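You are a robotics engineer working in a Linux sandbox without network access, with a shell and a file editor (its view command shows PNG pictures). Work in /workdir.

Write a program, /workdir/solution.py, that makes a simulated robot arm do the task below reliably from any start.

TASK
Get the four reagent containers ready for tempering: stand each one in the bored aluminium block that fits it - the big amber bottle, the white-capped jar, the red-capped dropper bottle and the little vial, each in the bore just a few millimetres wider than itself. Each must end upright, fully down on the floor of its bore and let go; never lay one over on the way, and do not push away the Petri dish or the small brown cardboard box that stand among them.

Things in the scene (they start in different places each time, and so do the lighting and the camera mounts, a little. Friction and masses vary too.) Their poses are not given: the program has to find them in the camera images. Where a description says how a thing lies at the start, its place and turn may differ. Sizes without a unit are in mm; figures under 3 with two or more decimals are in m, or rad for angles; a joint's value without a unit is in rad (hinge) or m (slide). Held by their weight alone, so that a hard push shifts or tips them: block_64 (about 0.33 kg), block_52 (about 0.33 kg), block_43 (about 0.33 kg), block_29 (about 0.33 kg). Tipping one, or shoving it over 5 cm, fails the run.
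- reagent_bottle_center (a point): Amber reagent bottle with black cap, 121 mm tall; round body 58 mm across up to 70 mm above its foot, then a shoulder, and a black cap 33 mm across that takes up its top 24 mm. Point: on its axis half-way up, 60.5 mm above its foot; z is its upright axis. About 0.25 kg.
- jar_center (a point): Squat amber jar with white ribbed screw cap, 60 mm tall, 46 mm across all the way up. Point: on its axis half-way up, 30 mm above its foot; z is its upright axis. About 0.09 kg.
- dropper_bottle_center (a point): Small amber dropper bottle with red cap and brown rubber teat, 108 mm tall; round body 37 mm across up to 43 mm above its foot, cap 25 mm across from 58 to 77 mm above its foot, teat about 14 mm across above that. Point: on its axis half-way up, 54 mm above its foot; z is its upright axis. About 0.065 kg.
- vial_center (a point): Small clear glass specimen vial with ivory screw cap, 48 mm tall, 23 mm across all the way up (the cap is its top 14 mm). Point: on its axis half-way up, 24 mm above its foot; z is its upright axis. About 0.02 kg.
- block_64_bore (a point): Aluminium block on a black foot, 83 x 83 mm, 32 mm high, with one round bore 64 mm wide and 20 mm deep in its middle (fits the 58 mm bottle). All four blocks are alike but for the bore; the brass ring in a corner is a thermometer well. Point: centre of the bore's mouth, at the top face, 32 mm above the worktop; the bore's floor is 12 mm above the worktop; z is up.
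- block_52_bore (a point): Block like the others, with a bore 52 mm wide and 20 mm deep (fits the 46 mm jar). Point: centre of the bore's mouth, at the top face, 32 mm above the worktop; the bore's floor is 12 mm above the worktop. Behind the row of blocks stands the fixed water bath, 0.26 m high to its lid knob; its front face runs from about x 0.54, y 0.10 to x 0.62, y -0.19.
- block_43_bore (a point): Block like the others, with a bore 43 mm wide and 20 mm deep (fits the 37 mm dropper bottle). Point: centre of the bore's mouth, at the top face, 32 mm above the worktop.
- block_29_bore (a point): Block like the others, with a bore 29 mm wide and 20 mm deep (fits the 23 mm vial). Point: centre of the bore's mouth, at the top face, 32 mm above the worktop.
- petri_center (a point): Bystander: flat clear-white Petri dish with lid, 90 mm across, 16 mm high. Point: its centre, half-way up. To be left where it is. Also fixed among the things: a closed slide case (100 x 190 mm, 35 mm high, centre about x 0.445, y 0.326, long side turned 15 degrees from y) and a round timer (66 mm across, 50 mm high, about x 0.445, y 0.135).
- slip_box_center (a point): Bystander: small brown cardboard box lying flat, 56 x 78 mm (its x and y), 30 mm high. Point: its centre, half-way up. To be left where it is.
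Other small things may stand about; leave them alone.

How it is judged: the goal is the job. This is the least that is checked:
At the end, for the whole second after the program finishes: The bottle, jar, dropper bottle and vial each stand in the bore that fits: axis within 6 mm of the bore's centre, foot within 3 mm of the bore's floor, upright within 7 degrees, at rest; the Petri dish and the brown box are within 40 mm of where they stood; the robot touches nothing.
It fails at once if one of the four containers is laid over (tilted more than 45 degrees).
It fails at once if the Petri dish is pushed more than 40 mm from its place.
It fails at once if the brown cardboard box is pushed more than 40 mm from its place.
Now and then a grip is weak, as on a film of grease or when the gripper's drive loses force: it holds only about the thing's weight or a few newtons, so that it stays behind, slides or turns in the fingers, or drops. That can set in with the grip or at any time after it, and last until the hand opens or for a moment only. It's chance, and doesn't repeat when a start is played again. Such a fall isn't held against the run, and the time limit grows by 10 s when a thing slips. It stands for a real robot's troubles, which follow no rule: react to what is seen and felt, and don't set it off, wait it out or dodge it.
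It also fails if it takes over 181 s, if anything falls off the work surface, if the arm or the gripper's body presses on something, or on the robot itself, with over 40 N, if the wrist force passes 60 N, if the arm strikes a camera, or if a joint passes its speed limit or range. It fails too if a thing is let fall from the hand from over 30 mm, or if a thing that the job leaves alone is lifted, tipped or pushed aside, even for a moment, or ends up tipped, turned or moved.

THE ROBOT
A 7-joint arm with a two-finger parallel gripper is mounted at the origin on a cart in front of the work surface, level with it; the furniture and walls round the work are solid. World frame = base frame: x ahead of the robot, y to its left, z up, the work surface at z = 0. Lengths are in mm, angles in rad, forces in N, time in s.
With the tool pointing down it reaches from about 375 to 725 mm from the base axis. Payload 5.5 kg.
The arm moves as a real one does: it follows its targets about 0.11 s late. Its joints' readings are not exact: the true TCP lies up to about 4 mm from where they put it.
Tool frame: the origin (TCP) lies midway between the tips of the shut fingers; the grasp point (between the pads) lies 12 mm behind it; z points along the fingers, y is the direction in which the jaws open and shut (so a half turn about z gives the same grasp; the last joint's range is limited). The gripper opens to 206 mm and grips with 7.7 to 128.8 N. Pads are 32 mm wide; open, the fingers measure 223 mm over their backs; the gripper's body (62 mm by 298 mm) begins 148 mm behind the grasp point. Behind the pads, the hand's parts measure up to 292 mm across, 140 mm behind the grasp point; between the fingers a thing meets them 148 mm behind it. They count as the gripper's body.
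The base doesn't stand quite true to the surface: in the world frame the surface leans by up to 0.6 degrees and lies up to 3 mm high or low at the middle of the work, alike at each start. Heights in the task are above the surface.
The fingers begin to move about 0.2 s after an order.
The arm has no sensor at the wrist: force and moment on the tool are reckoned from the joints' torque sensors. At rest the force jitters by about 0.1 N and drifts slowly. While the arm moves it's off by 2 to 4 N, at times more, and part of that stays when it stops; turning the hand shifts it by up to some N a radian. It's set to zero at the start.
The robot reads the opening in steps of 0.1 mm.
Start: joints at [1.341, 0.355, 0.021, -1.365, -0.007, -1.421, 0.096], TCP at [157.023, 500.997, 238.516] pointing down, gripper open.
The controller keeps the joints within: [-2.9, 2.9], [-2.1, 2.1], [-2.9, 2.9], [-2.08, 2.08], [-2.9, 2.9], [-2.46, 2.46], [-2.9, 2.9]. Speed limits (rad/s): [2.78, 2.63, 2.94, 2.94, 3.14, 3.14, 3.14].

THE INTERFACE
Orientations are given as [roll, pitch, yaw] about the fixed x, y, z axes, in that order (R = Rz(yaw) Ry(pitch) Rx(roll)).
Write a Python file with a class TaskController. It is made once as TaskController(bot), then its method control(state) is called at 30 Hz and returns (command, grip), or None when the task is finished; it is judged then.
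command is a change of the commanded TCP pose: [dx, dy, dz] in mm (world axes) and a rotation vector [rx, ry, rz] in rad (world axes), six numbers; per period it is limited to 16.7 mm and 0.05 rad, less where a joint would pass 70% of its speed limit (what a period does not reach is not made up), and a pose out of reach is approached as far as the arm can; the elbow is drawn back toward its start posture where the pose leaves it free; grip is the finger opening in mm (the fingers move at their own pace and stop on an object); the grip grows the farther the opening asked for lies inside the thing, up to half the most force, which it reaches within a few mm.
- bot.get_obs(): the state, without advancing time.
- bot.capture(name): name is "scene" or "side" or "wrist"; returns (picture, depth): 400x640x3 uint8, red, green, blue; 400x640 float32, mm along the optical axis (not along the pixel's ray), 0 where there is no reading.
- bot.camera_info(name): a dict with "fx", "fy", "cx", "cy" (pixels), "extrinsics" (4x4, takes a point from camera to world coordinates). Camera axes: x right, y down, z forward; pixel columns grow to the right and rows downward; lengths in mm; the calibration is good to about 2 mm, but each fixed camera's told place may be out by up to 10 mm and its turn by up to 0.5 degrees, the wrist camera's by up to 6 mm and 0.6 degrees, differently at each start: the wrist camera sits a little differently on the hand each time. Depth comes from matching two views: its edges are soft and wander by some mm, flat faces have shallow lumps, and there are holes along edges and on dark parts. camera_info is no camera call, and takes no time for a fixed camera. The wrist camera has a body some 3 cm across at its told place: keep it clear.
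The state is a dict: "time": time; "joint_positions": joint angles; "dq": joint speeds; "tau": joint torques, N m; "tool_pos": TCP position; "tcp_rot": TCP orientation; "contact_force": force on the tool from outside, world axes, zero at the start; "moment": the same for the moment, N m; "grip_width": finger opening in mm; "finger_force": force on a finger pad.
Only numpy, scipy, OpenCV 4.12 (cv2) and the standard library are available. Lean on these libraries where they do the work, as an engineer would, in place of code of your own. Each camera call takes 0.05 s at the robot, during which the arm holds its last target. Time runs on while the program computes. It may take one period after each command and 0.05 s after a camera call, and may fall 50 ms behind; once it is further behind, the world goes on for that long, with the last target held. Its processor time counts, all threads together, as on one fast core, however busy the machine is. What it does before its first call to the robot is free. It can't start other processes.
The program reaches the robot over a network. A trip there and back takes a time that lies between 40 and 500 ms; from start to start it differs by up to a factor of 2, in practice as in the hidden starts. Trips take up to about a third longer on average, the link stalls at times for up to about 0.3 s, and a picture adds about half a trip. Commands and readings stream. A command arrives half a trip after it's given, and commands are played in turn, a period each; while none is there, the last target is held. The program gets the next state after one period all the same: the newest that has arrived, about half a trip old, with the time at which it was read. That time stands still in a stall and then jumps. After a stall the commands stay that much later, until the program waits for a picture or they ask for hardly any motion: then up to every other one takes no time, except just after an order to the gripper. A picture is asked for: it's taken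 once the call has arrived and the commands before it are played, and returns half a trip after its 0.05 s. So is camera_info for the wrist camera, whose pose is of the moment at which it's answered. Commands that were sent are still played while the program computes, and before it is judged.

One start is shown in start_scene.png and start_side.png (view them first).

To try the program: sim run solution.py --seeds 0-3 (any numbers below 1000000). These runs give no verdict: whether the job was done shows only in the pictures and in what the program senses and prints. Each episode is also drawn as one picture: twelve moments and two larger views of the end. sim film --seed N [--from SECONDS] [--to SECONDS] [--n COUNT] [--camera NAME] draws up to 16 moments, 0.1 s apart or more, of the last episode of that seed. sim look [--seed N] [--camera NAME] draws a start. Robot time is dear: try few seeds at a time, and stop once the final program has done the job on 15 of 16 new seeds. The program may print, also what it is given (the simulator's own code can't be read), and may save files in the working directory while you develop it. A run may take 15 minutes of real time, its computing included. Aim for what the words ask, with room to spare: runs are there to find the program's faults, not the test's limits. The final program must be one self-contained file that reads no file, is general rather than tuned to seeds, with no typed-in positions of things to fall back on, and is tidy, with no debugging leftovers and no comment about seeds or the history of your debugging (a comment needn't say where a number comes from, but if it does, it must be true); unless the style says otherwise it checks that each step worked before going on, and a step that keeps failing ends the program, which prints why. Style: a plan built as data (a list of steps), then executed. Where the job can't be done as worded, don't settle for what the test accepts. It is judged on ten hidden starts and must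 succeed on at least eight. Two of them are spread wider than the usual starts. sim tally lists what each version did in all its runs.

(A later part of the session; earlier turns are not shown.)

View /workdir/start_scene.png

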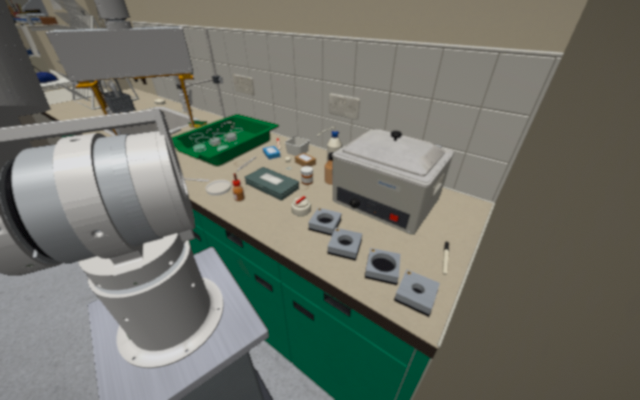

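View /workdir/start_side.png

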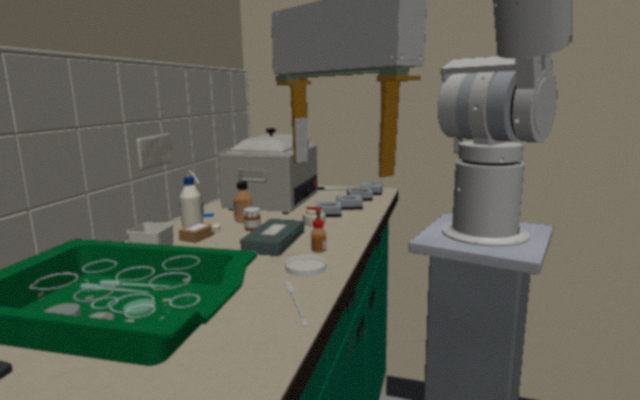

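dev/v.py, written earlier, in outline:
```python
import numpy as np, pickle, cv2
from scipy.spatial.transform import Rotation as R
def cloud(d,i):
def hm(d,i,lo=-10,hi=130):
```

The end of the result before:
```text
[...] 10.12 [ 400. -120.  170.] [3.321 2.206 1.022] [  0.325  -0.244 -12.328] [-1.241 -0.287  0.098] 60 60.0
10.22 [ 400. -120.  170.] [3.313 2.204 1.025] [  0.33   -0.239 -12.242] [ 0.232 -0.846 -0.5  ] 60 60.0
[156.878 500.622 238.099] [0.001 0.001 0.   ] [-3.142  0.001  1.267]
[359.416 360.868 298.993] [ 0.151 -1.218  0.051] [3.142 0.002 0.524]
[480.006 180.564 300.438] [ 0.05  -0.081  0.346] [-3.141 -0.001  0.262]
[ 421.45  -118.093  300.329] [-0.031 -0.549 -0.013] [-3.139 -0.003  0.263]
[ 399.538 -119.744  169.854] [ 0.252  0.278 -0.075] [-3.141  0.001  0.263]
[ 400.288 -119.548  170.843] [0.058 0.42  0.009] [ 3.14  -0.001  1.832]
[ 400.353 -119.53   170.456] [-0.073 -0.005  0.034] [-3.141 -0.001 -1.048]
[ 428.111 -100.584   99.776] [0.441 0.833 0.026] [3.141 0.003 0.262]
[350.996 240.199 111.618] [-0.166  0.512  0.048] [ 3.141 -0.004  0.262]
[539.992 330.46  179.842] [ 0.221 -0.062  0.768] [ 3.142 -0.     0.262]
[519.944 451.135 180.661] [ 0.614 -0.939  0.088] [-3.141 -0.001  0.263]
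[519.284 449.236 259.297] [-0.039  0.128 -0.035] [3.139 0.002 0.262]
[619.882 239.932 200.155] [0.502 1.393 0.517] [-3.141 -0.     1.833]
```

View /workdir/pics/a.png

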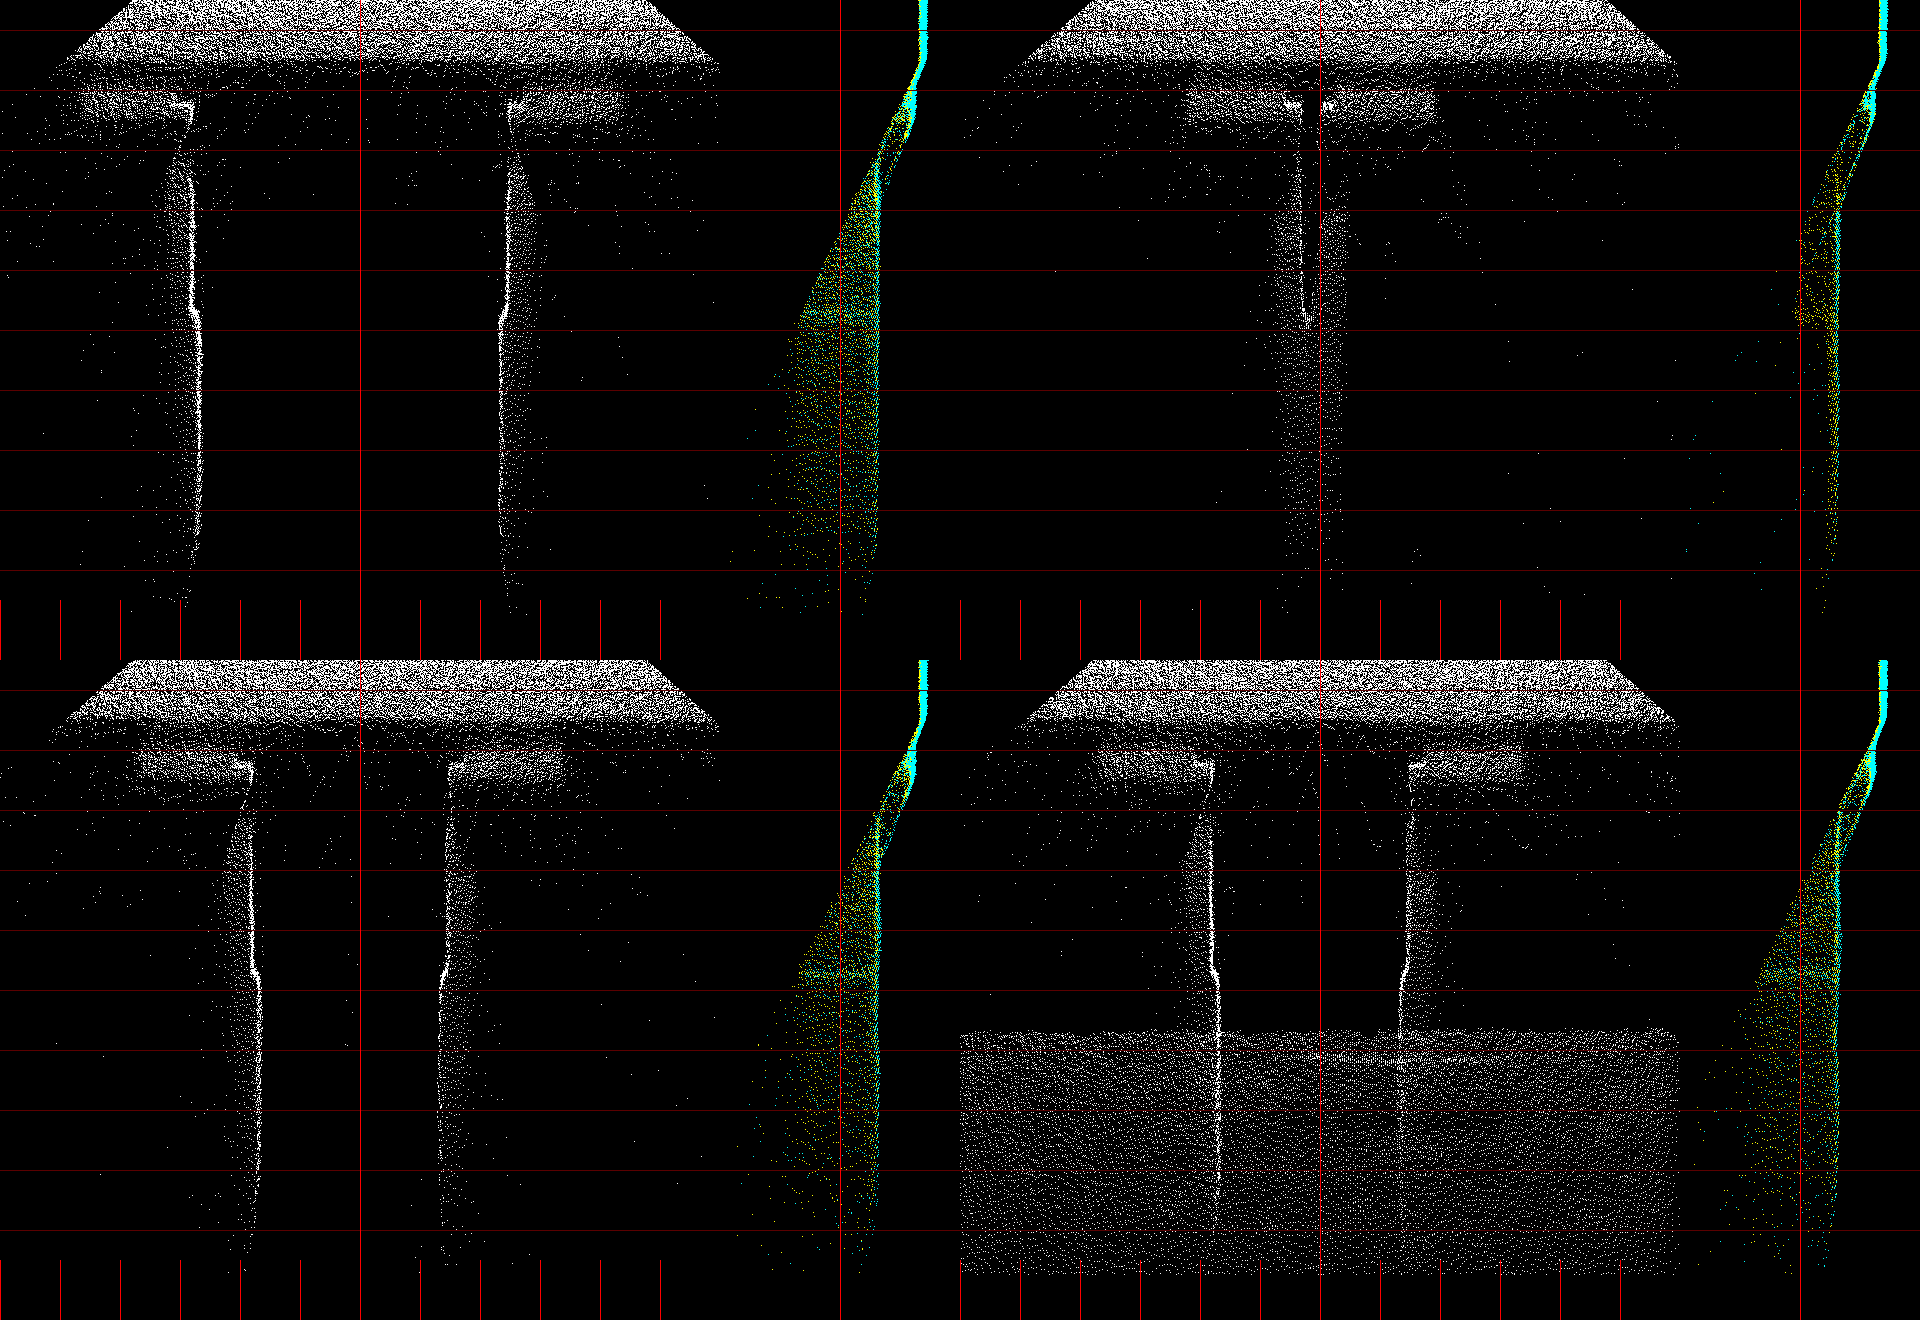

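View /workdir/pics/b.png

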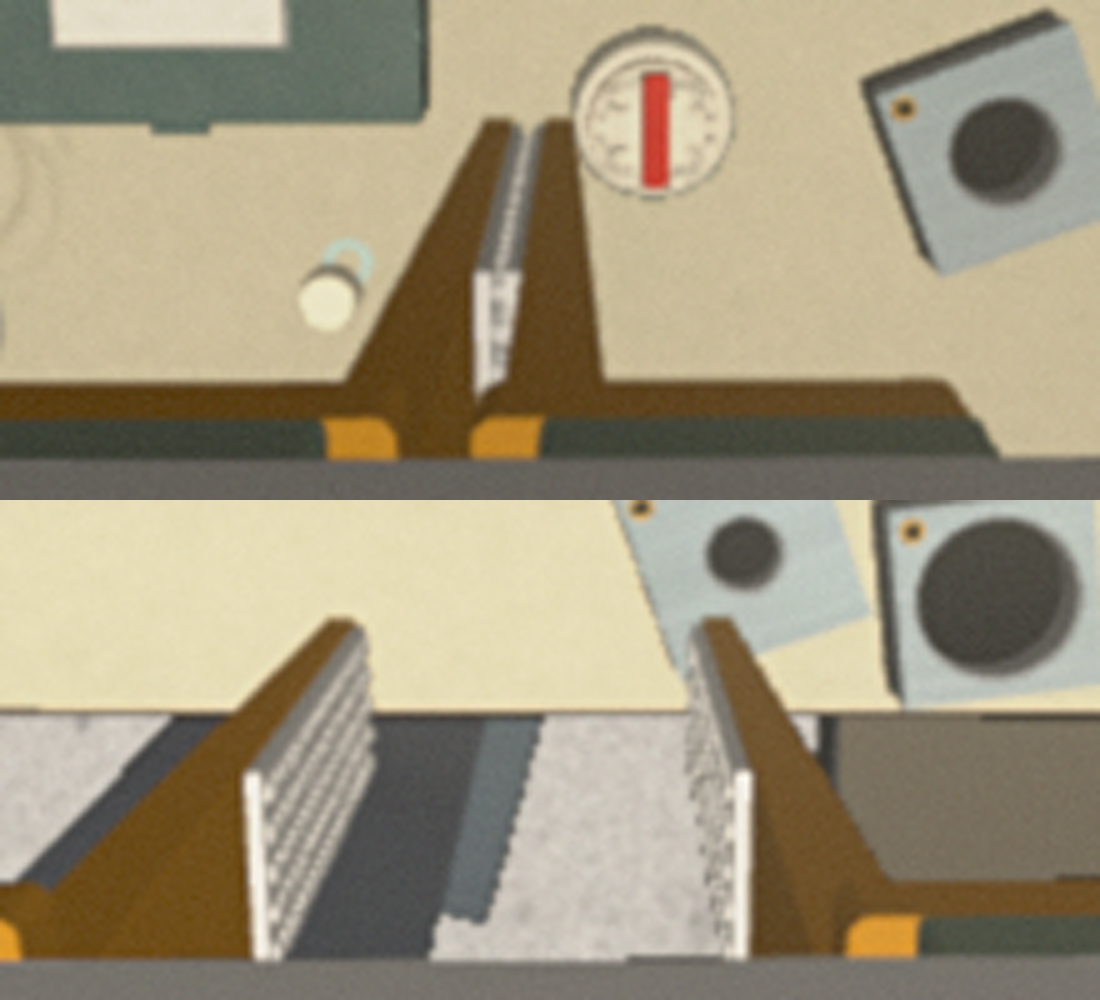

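```bash
cd /workdir; cat > dev/a4.py <<'E'
from v import *
from scipy.optimize import least_squares
log,V=pickle.load(open('data/p1.pkl','rb'))
Q=np.array([l[0]['joint_positions'] for l in log])[::10];P=np.array([l[0]['tool_pos'] for l in log])[::10];RR=R.from_euler('xyz',[l[0]['tcp_rot'] for l in log])[::10]
import itertools
def fk(q,p,sg):
    n=len(q);M=R.identity(n);x=np.zeros((n,3));L=[p[0],0,p[1],0,p[2],0,p[3]]
    for j in range(7):
        M=M*R.from_euler('z' if j%2==0 else 'y',sg[j]*q[:,j]); x=x+M.apply([p[4+j//2],p[7+j//2],L[j]] if j in(0,2,4) else [0,0,L[j]])
    return x,M
for s in itertools.product((1,-1),repeat=7):
    M=fk(Q,np.zeros(10),s)[1];D=M.inv()*RR;e=(D*D[0].inv()).magnitude().max()
    if e<.05:
        r=least_squares(lambda p:(fk(Q,p,s)[0]-P).ravel(),[300,400,400,400,0,0,0,0,0,0]);print(s,e,D[0].as_rotvec(),r.x,r.cost)
def level(v):
    im,d,i=v[:3];p=cloud(d,i);k=(d>200)&(abs(p[...,2])<15);q=p[k][::7];m=np.ones(len(q),bool)
    A=np.c_[q[:,:2]-[450,100],np.ones(len(q))]
    for t in(6,3,2,1.5,1.5):
        c=np.linalg.lstsq(A[m],q[m,2],rcond=None)[0];m=abs(A@c-q[:,2])<t
    print(np.degrees(c[:2]),c[2],(A@c-q[:,2])[m].std(),m.mean(),np.degrees(v[4]['tcp_rot'][2]))
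    p[...,2]-=(p[...,:2]-[450,100])@c[:2]+c[2];return p
PP=[level(v) for v in V]
rows=[]
for c,ht,ks in [((555,338),121,(9,10,12,2)),((525,458),60,(10,9,12,2)),((640,215),108,(12,9,10,2)),((350,240),48,(8,12,4,2)),]:
    row=[]
    for k in ks:
        p=PP[k][V[k][1]>200];col=V[k][0][V[k][1]>200];m=np.linalg.norm(p[:,:2]-c,axis=1)<45;m&=p[:,2]<135;p=p[m];col=col[m]
        t=p[p[:,2]>ht-5];cc=t[:,:2].mean(0);print(k,cc,np.median(t[:,2]),len(t))
        a=np.zeros((420,400,3),np.uint8)+40
        for z in range(0,140,10):cv2.line(a,(0,405-z*3),(400,405-z*3),(0,0,90));cv2.line(a,(z*6,0),(z*6,420),(0,0,90))
        for q,cl in zip(p,col):cv2.circle(a,(int(np.linalg.norm(q[:2]-cc)*6),int(405-q[2]*3)),1,[min(255,int(x)+50) for x in cl[::-1]],-1)
        row.append(a)
    rows.append(np.hstack(row))
cv2.imwrite('pics/a.png',np.vstack(rows))
E
python3 dev/a4.py
```

View /workdir/pics/a.png

```text
(1, 1, 1, -1, 1, -1, 1) 1.0151766286464398e-15 [ 0.     0.    -3.142] [332.98 458.28 365.45 469.24   0.    -0.     0.    99.8  -82.68 -63.8 ] 1.6638086233069822e-24
(1, -1, 1, 1, 1, 1, 1) 0.02212876296077761 [-0.003 -0.    -3.142] [ -617.396  -475.312    40.622 -1063.329   149.807   286.82    139.566
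   101.402   891.896 -1049.736] 148266.86571550794
[-0.232  0.087] -2.9787324158524897 0.7673116757428387 0.6544445545535625 72.59536980767288
[-0.4    0.131] -3.303142302511433 0.7755909838767775 0.6564791288566243 30.032991225035932
[-0.262  0.579] -1.4505859328827226 0.7765554362672616 0.6657924930339288 15.010979200468782
[-0.242  0.723] -1.2825414595449858 0.7626670010763721 0.7215464813205907 15.082835383477002
[-0.211  0.742] -1.1953683678418163 0.718453534673084 0.7819706498951782 15.068748207630048
[-0.182  0.311] -2.264453057634831 0.7124482329197669 0.7471169686985173 104.98845134656862
[-0.05  0.75] -0.6759809625769431 0.7096587033243159 0.7255598033861278 -60.03160269792102
[-0.289  0.582] -1.5006772366515544 0.6831472316460068 0.7927400468384075 15.039157197825444
[-0.276  0.604] -2.7454964198426417 0.6895672281175816 0.8419272533080164 15.022477118431839
[-0.439  0.537] -1.2581412838920258 0.7698281525327556 0.7283756459222647 14.984595984742283
[-0.435  0.457] -1.9404560601579606 0.7844275506633166 0.6657374392220421 15.070384758199996
[-0.469  0.57 ] -2.735687551898644 0.8007408256507165 0.6185608178260522 15.009002619361658
[-0.172  0.354] -0.951453302180727 0.7300825704607563 0.7906807426283218 105.00337604861745
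9 [558.221 342.378] 120.21868920244395 514
10 [559.388 343.804] 120.04092920294288 500
12 [560.211 339.247] 120.62160856391831 537
2 [557.448 342.273] 120.10370577998711 306
10 [525.559 460.932] 59.088865083585716 712
9 [525.721 461.222] 59.037327400028175 771
12 [525.972 459.006] 59.68488142964766 1005
2 [523.916 462.986] 59.54172361914708 502
12 [652.856 216.371] 105.34204179421799 25
9 [650.214 215.25 ] 105.52686159292922 15
10 [650.823 213.782] 104.529151736463 22
2 [648.001 214.794] 105.24839480262979 13
8 [345.265 244.777] 51.27247378952046 440
12 [343.391 237.383] 48.959271959822985 205
4 [340.935 242.478] 48.47815109313875 219
2 [341.968 239.723] 48.49858694773738 81
```

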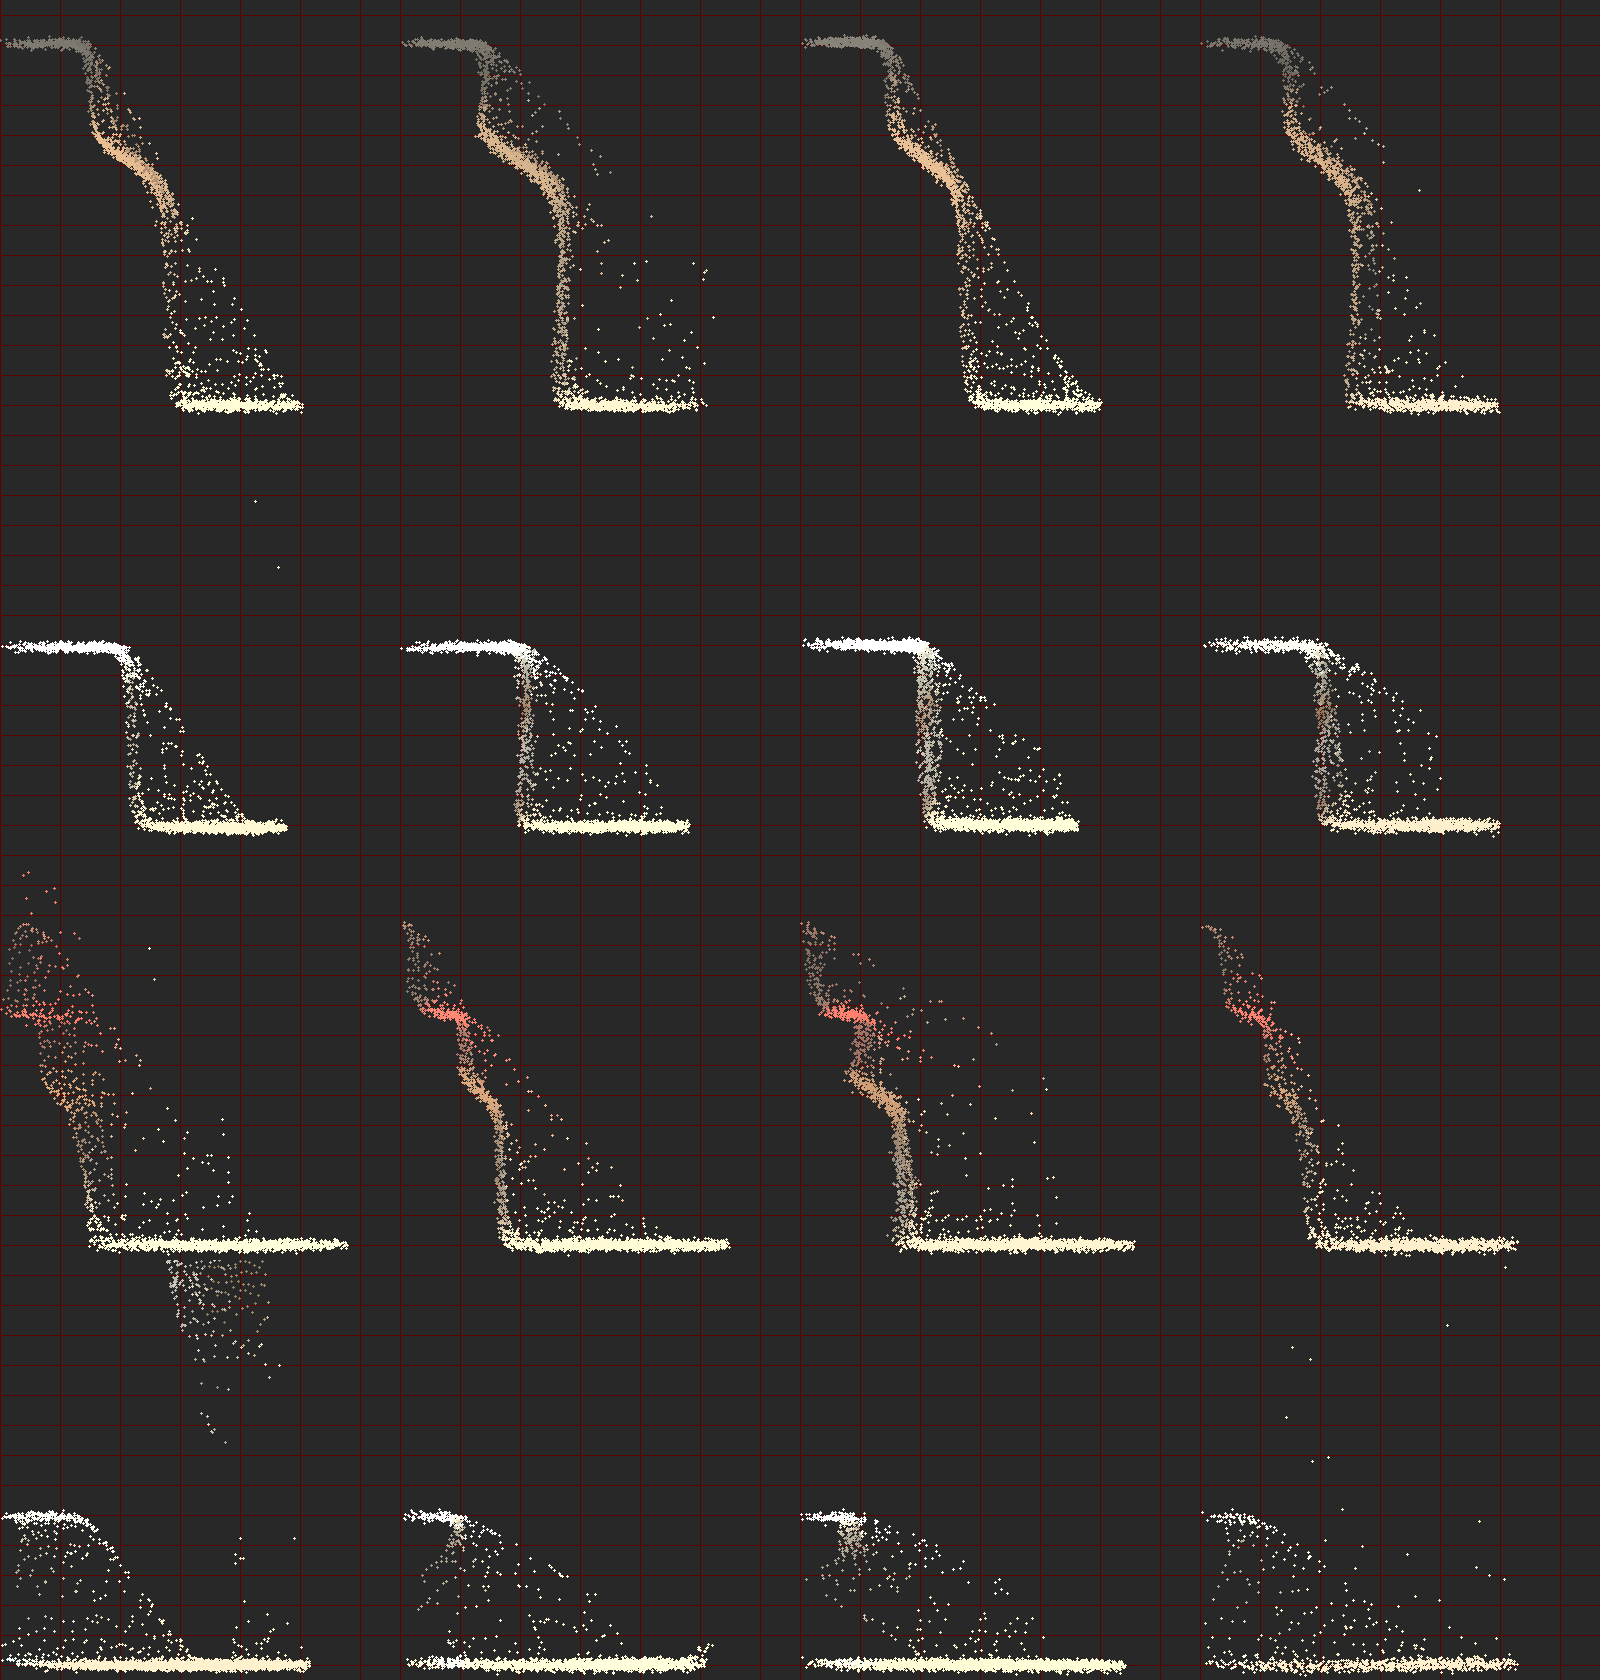

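```bash
cd /workdir; cat > dev/a5.py <<'E'
from v import *
from scipy.optimize import least_squares
log,V=pickle.load(open('data/p1.pkl','rb'))
st=V[3][4];T=np.eye(4);T[:3,:3]=R.from_euler('xyz',st['tcp_rot']).as_matrix();T[:3,3]=st['tool_pos']
X=np.linalg.inv(T)@V[3][2]['extrinsics']
for v in V:
    im,d,i=v[:3];w=v[4]['grip_width']
    if w<30: continue
    P=cloud(d,dict(i,extrinsics=X));p=P[d>0]
    out=[]
    def rf(A,b):
        r=least_squares(lambda c:A@c-b,np.linalg.lstsq(A,b,rcond=None)[0],loss='cauchy',f_scale=.4);return r.x
    b=p[(p[:,2]<-175)&(abs(p[:,0]-31)<10)][::20]
    c=rf(np.c_[np.ones(len(b)),b[:,1],b[:,2]+180],b[:,0]-31);out+=[c[0],np.degrees(c[1]),np.degrees(c[2])]
    for s in(-1,1):
        q=p[(abs(p[:,1]-s*w/2)<9)&(p[:,2]>-72)&(p[:,2]<-12)&(abs(p[:,0]+3.5)<9)]
        c=rf(np.c_[np.ones(len(q)),q[:,2]+42],q[:,1]-s*w/2);out+=[c[0],np.degrees(c[1]),len(q)]
    q=p[(abs(abs(p[:,1]+3.3)-w/2-6)<3)&(p[:,2]>-105)&(p[:,2]<-30)&(abs(p[:,0]-16)<10)]
    c=rf(np.c_[np.ones(len(q)),q[:,2]+70],q[:,0]-16);out+=[c[0],np.degrees(c[1]),len(q)]
    print(round(w),np.array(out))
im,d,i=V[0][:3];P=cloud(d,dict(i,extrinsics=X))
for u in (320,10,590):
  print(u)
  for r in range(262,300): print(r,im[r,u],P[r,u])
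E
python3 dev/a5.py
```

```text
206 [ -3.299   0.217  -0.263  -3.895  -0.584 892.     -3.121   0.438 668.
  -3.941  -0.751 628.   ]
100 [ -3.295   0.21   -0.199  -3.573  -0.136 460.     -3.112   0.036 254.
  -3.522  -0.275 588.   ]
60 [ -3.283   0.19   -0.144  -3.758  -0.364 302.     -3.505  -0.153 111.
  -3.608   0.023 570.   ]
60 [ -3.304   0.207  -0.216  -3.901   0.06  304.     -3.667  -0.217 111.
  -3.656  -0.431 576.   ]
60 [ -3.292   0.194  -0.169  -4.048  -0.519 298.     -3.727  -0.406 118.
  -3.687  -0.365 569.   ]
60 [ -3.328   0.2    -0.259  -3.865  -0.782 292.     -3.693  -0.195 116.
  -3.539  -0.015 561.   ]
60 [ -3.311   0.195  -0.235  -3.851  -0.049 321.     -3.449  -0.046 123.
  -3.655  -0.203 592.   ]
60 [ -3.312   0.186  -0.257  -3.849  -0.195 317.     -3.645  -0.161 112.
  -3.553  -0.285 580.   ]
60 [ -3.261   0.225  -0.087  -3.833   0.079 304.     -3.824  -1.017 113.
  -3.599  -0.239 574.   ]
60 [ -3.301   0.208  -0.187  -3.757  -0.969 290.     -3.573  -0.955 106.
  -3.571   0.073 576.   ]
60 [ -3.279   0.209  -0.123  -3.702   0.132 298.     -3.729  -0.539 113.
  -3.651  -0.356 551.   ]
60 [ -3.27    0.188  -0.166  -3.948  -0.042 305.     -3.645  -0.26  111.
  -3.694  -0.497 531.   ]
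320
262 [65 62 62] [-400.434   11.445  845.564]
263 [63 64 63] [-403.494   11.443  842.224]
264 [68 66 66] [-403.132   11.431  831.11 ]
265 [68 67 69] [-403.677   11.422  822.24 ]
266 [64 65 65] [-403.028   11.41   810.838]
267 [63 63 63] [-401.904   11.397  798.573]
268 [66 65 62] [-401.669   11.387  788.477]
269 [64 64 62] [-401.267   11.376  778.183]
270 [64 64 63] [-400.775   11.365  767.863]
271 [62 61 60] [-398.726   11.35   754.374]
272 [64 63 64] [-399.534   11.343  747.181]
273 [64 63 64] [-398.846   11.332  736.952]
274 [62 61 60] [-398.18    11.321  726.929]
275 [61 60 61] [-397.528   11.311  717.096]
276 [59 62 62] [-400.162   11.309  714.167]
277 [62 63 63] [-399.643   11.299  704.856]
278 [60 62 61] [-395.126   11.279  687.618]
279 [59 60 59] [  72.633   10.049 -256.694]
280 [62 63 62] [  72.633   10.049 -256.694]
281 [81 76 76] [  72.633   10.049 -256.694]
282 [96 92 88] [  72.633   10.049 -256.694]
283 [103  99  93] [  26.347   10.166 -167.052]
284 [98 97 89] [  27.587   10.163 -170.162]
285 [101 100  92] [  27.672   10.162 -171.021]
286 [102  97  92] [  27.259   10.162 -170.926]
287 [100  95  90] [  27.7     10.16  -172.435]
288 [104  99  93] [  27.72    10.159 -173.138]
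289 [101  97  92] [  27.853   10.158 -174.038]
290 [101  98  92] [  27.661   10.158 -174.333]
291 [101  97  90] [  27.168   10.159 -174.074]
292 [99 97 90] [  27.525   10.157 -175.356]
293 [102  98  91] [  27.25    10.157 -175.486]
294 [98 95 89] [  28.101   10.155 -177.616]
295 [101  96  90] [  27.343   10.156 -176.878]
296 [100  97  90] [  27.194   10.156 -177.218]
297 [105 101  95] [  27.865   10.153 -178.978]
298 [101  99  92] [  28.483   10.151 -180.62 ]
299 [100  95  89] [  28.19    10.151 -180.68 ]
10
262 [170 164 156] [ -535.017 -1670.496  1157.601]
263 [176 170 161] [ -534.638 -1654.866  1143.39 ]
264 [179 173 165] [  72.633   10.049 -256.694]
265 [176 173 164] [  72.633   10.049 -256.694]
266 [164 160 151] [  72.633   10.049 -256.694]
267 [114 103  92] [  72.633   10.049 -256.694]
268 [82 55 29] [  72.633   10.049 -256.694]
269 [82 58 19] [  21.463 -123.296 -145.068]
270 [84 58 15] [  23.878 -115.964 -151.285]
271 [82 56 18] [  23.466 -115.996 -151.338]
272 [80 58 23] [  23.459 -115.    -152.25 ]
273 [82 56 13] [  23.948 -112.768 -154.193]
274 [123  84  24] [  23.477 -112.973 -154.1  ]
275 [185 126  38] [  23.596 -111.71  -155.23 ]
276 [197 136  36] [  23.332 -111.41  -155.558]
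277 [193 132  31] [  22.617 -112.218 -154.962]
278 [193 131  34] [  22.588 -111.35  -155.761]
279 [197 135  38] [  21.927 -112.016 -155.285]
280 [196 132  36] [  21.583 -111.913 -155.448]
281 [191 131  32] [  22.219 -109.489 -157.536]
282 [167 119  51] [  23.8   -104.879 -161.433]
283 [118  99  79] [  25.357 -100.391 -165.224]
284 [95 91 89] [  26.995  -95.781 -169.109]
285 [95 93 88] [  27.613  -93.587 -170.99 ]
286 [90 87 83] [  26.943  -94.369 -170.41 ]
287 [95 92 86] [  27.317  -92.77  -171.796]
288 [95 94 87] [  27.373  -91.909 -172.572]
289 [98 95 88] [  27.443  -91.032 -173.36 ]
290 [96 93 87] [  27.657  -89.844 -174.403]
291 [95 92 84] [  27.492  -89.511 -174.74 ]
292 [91 88 85] [  27.553  -88.688 -175.48 ]
293 [92 90 83] [  72.633   10.049 -256.694]
294 [94 89 85] [  26.725  -89.125 -175.247]
295 [96 91 85] [  27.474  -86.845 -177.181]
296 [94 93 86] [  27.674  -85.765 -178.128]
297 [92 90 85] [  27.462  -85.57  -178.349]
298 [97 94 86] [  26.854  -86.212 -177.883]
299 [93 87 83] [  27.453  -84.325 -179.489]
590
262 [204 190 155] [  72.633   10.049 -256.694]
263 [201 189 153] [  72.633   10.049 -256.694]
264 [177 162 128] [  72.633   10.049 -256.694]
265 [124 106  77] [  72.633   10.049 -256.694]
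266 [96 73 43] [  24.377  122.784 -148.291]
267 [93 71 40] [  24.659  121.184 -149.911]
268 [94 71 43] [  25.082  119.286 -151.814]
269 [95 73 42] [  25.058  118.439 -152.706]
270 [98 74 44] [  24.676  118.414 -152.809]
271 [92 73 42] [  24.714  117.449 -153.813]
272 [80 73 52] [  24.575  116.891 -154.425]
273 [72 69 57] [  24.658  115.852 -155.496]
274 [71 71 60] [  24.565  115.217 -156.181]
275 [73 74 61] [  24.549  114.424 -157.015]
276 [72 71 59] [  24.801  113.066 -158.386]
277 [74 75 60] [  24.252  113.441 -158.104]
278 [69 73 58] [  25.177  110.685 -160.806]
279 [73 74 62] [  25.526  109.183 -162.309]
280 [83 80 71] [  27.211  104.913 -166.444]
281 [100  94  87] [  27.309  103.996 -167.385]
282 [102  98  89] [  27.43   103.046 -168.356]
283 [99 92 85] [  27.697  101.814 -169.593]
284 [104 100  90] [  27.935  100.655 -170.759]
285 [98 96 87] [  28.024   99.816 -171.62 ]
286 [97 94 85] [  28.259   98.695 -172.747]
287 [100  97  89] [  27.771   99.027 -172.498]
288 [99 96 87] [  27.728   98.476 -173.084]
289 [101  94  88] [  28.223   96.88  -174.656]
290 [101  95  88] [  28.109   96.491 -175.087]
291 [100  96  90] [  27.876   96.336 -175.296]
292 [101  97  89] [  28.549   94.448 -177.138]
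293 [98 95 86] [  28.255   94.425 -177.222]
294 [99 95 88] [  28.411   93.554 -178.103]
295 [98 94 88] [  27.902   93.94  -177.801]
296 [100  97  88] [  28.234   92.755 -178.976]
297 [99 94 87] [  28.219   92.227 -179.532]
298 [100  96  90] [  27.784   92.479 -179.355]
299 [101  96  89] [  28.32    90.955 -180.844]
```

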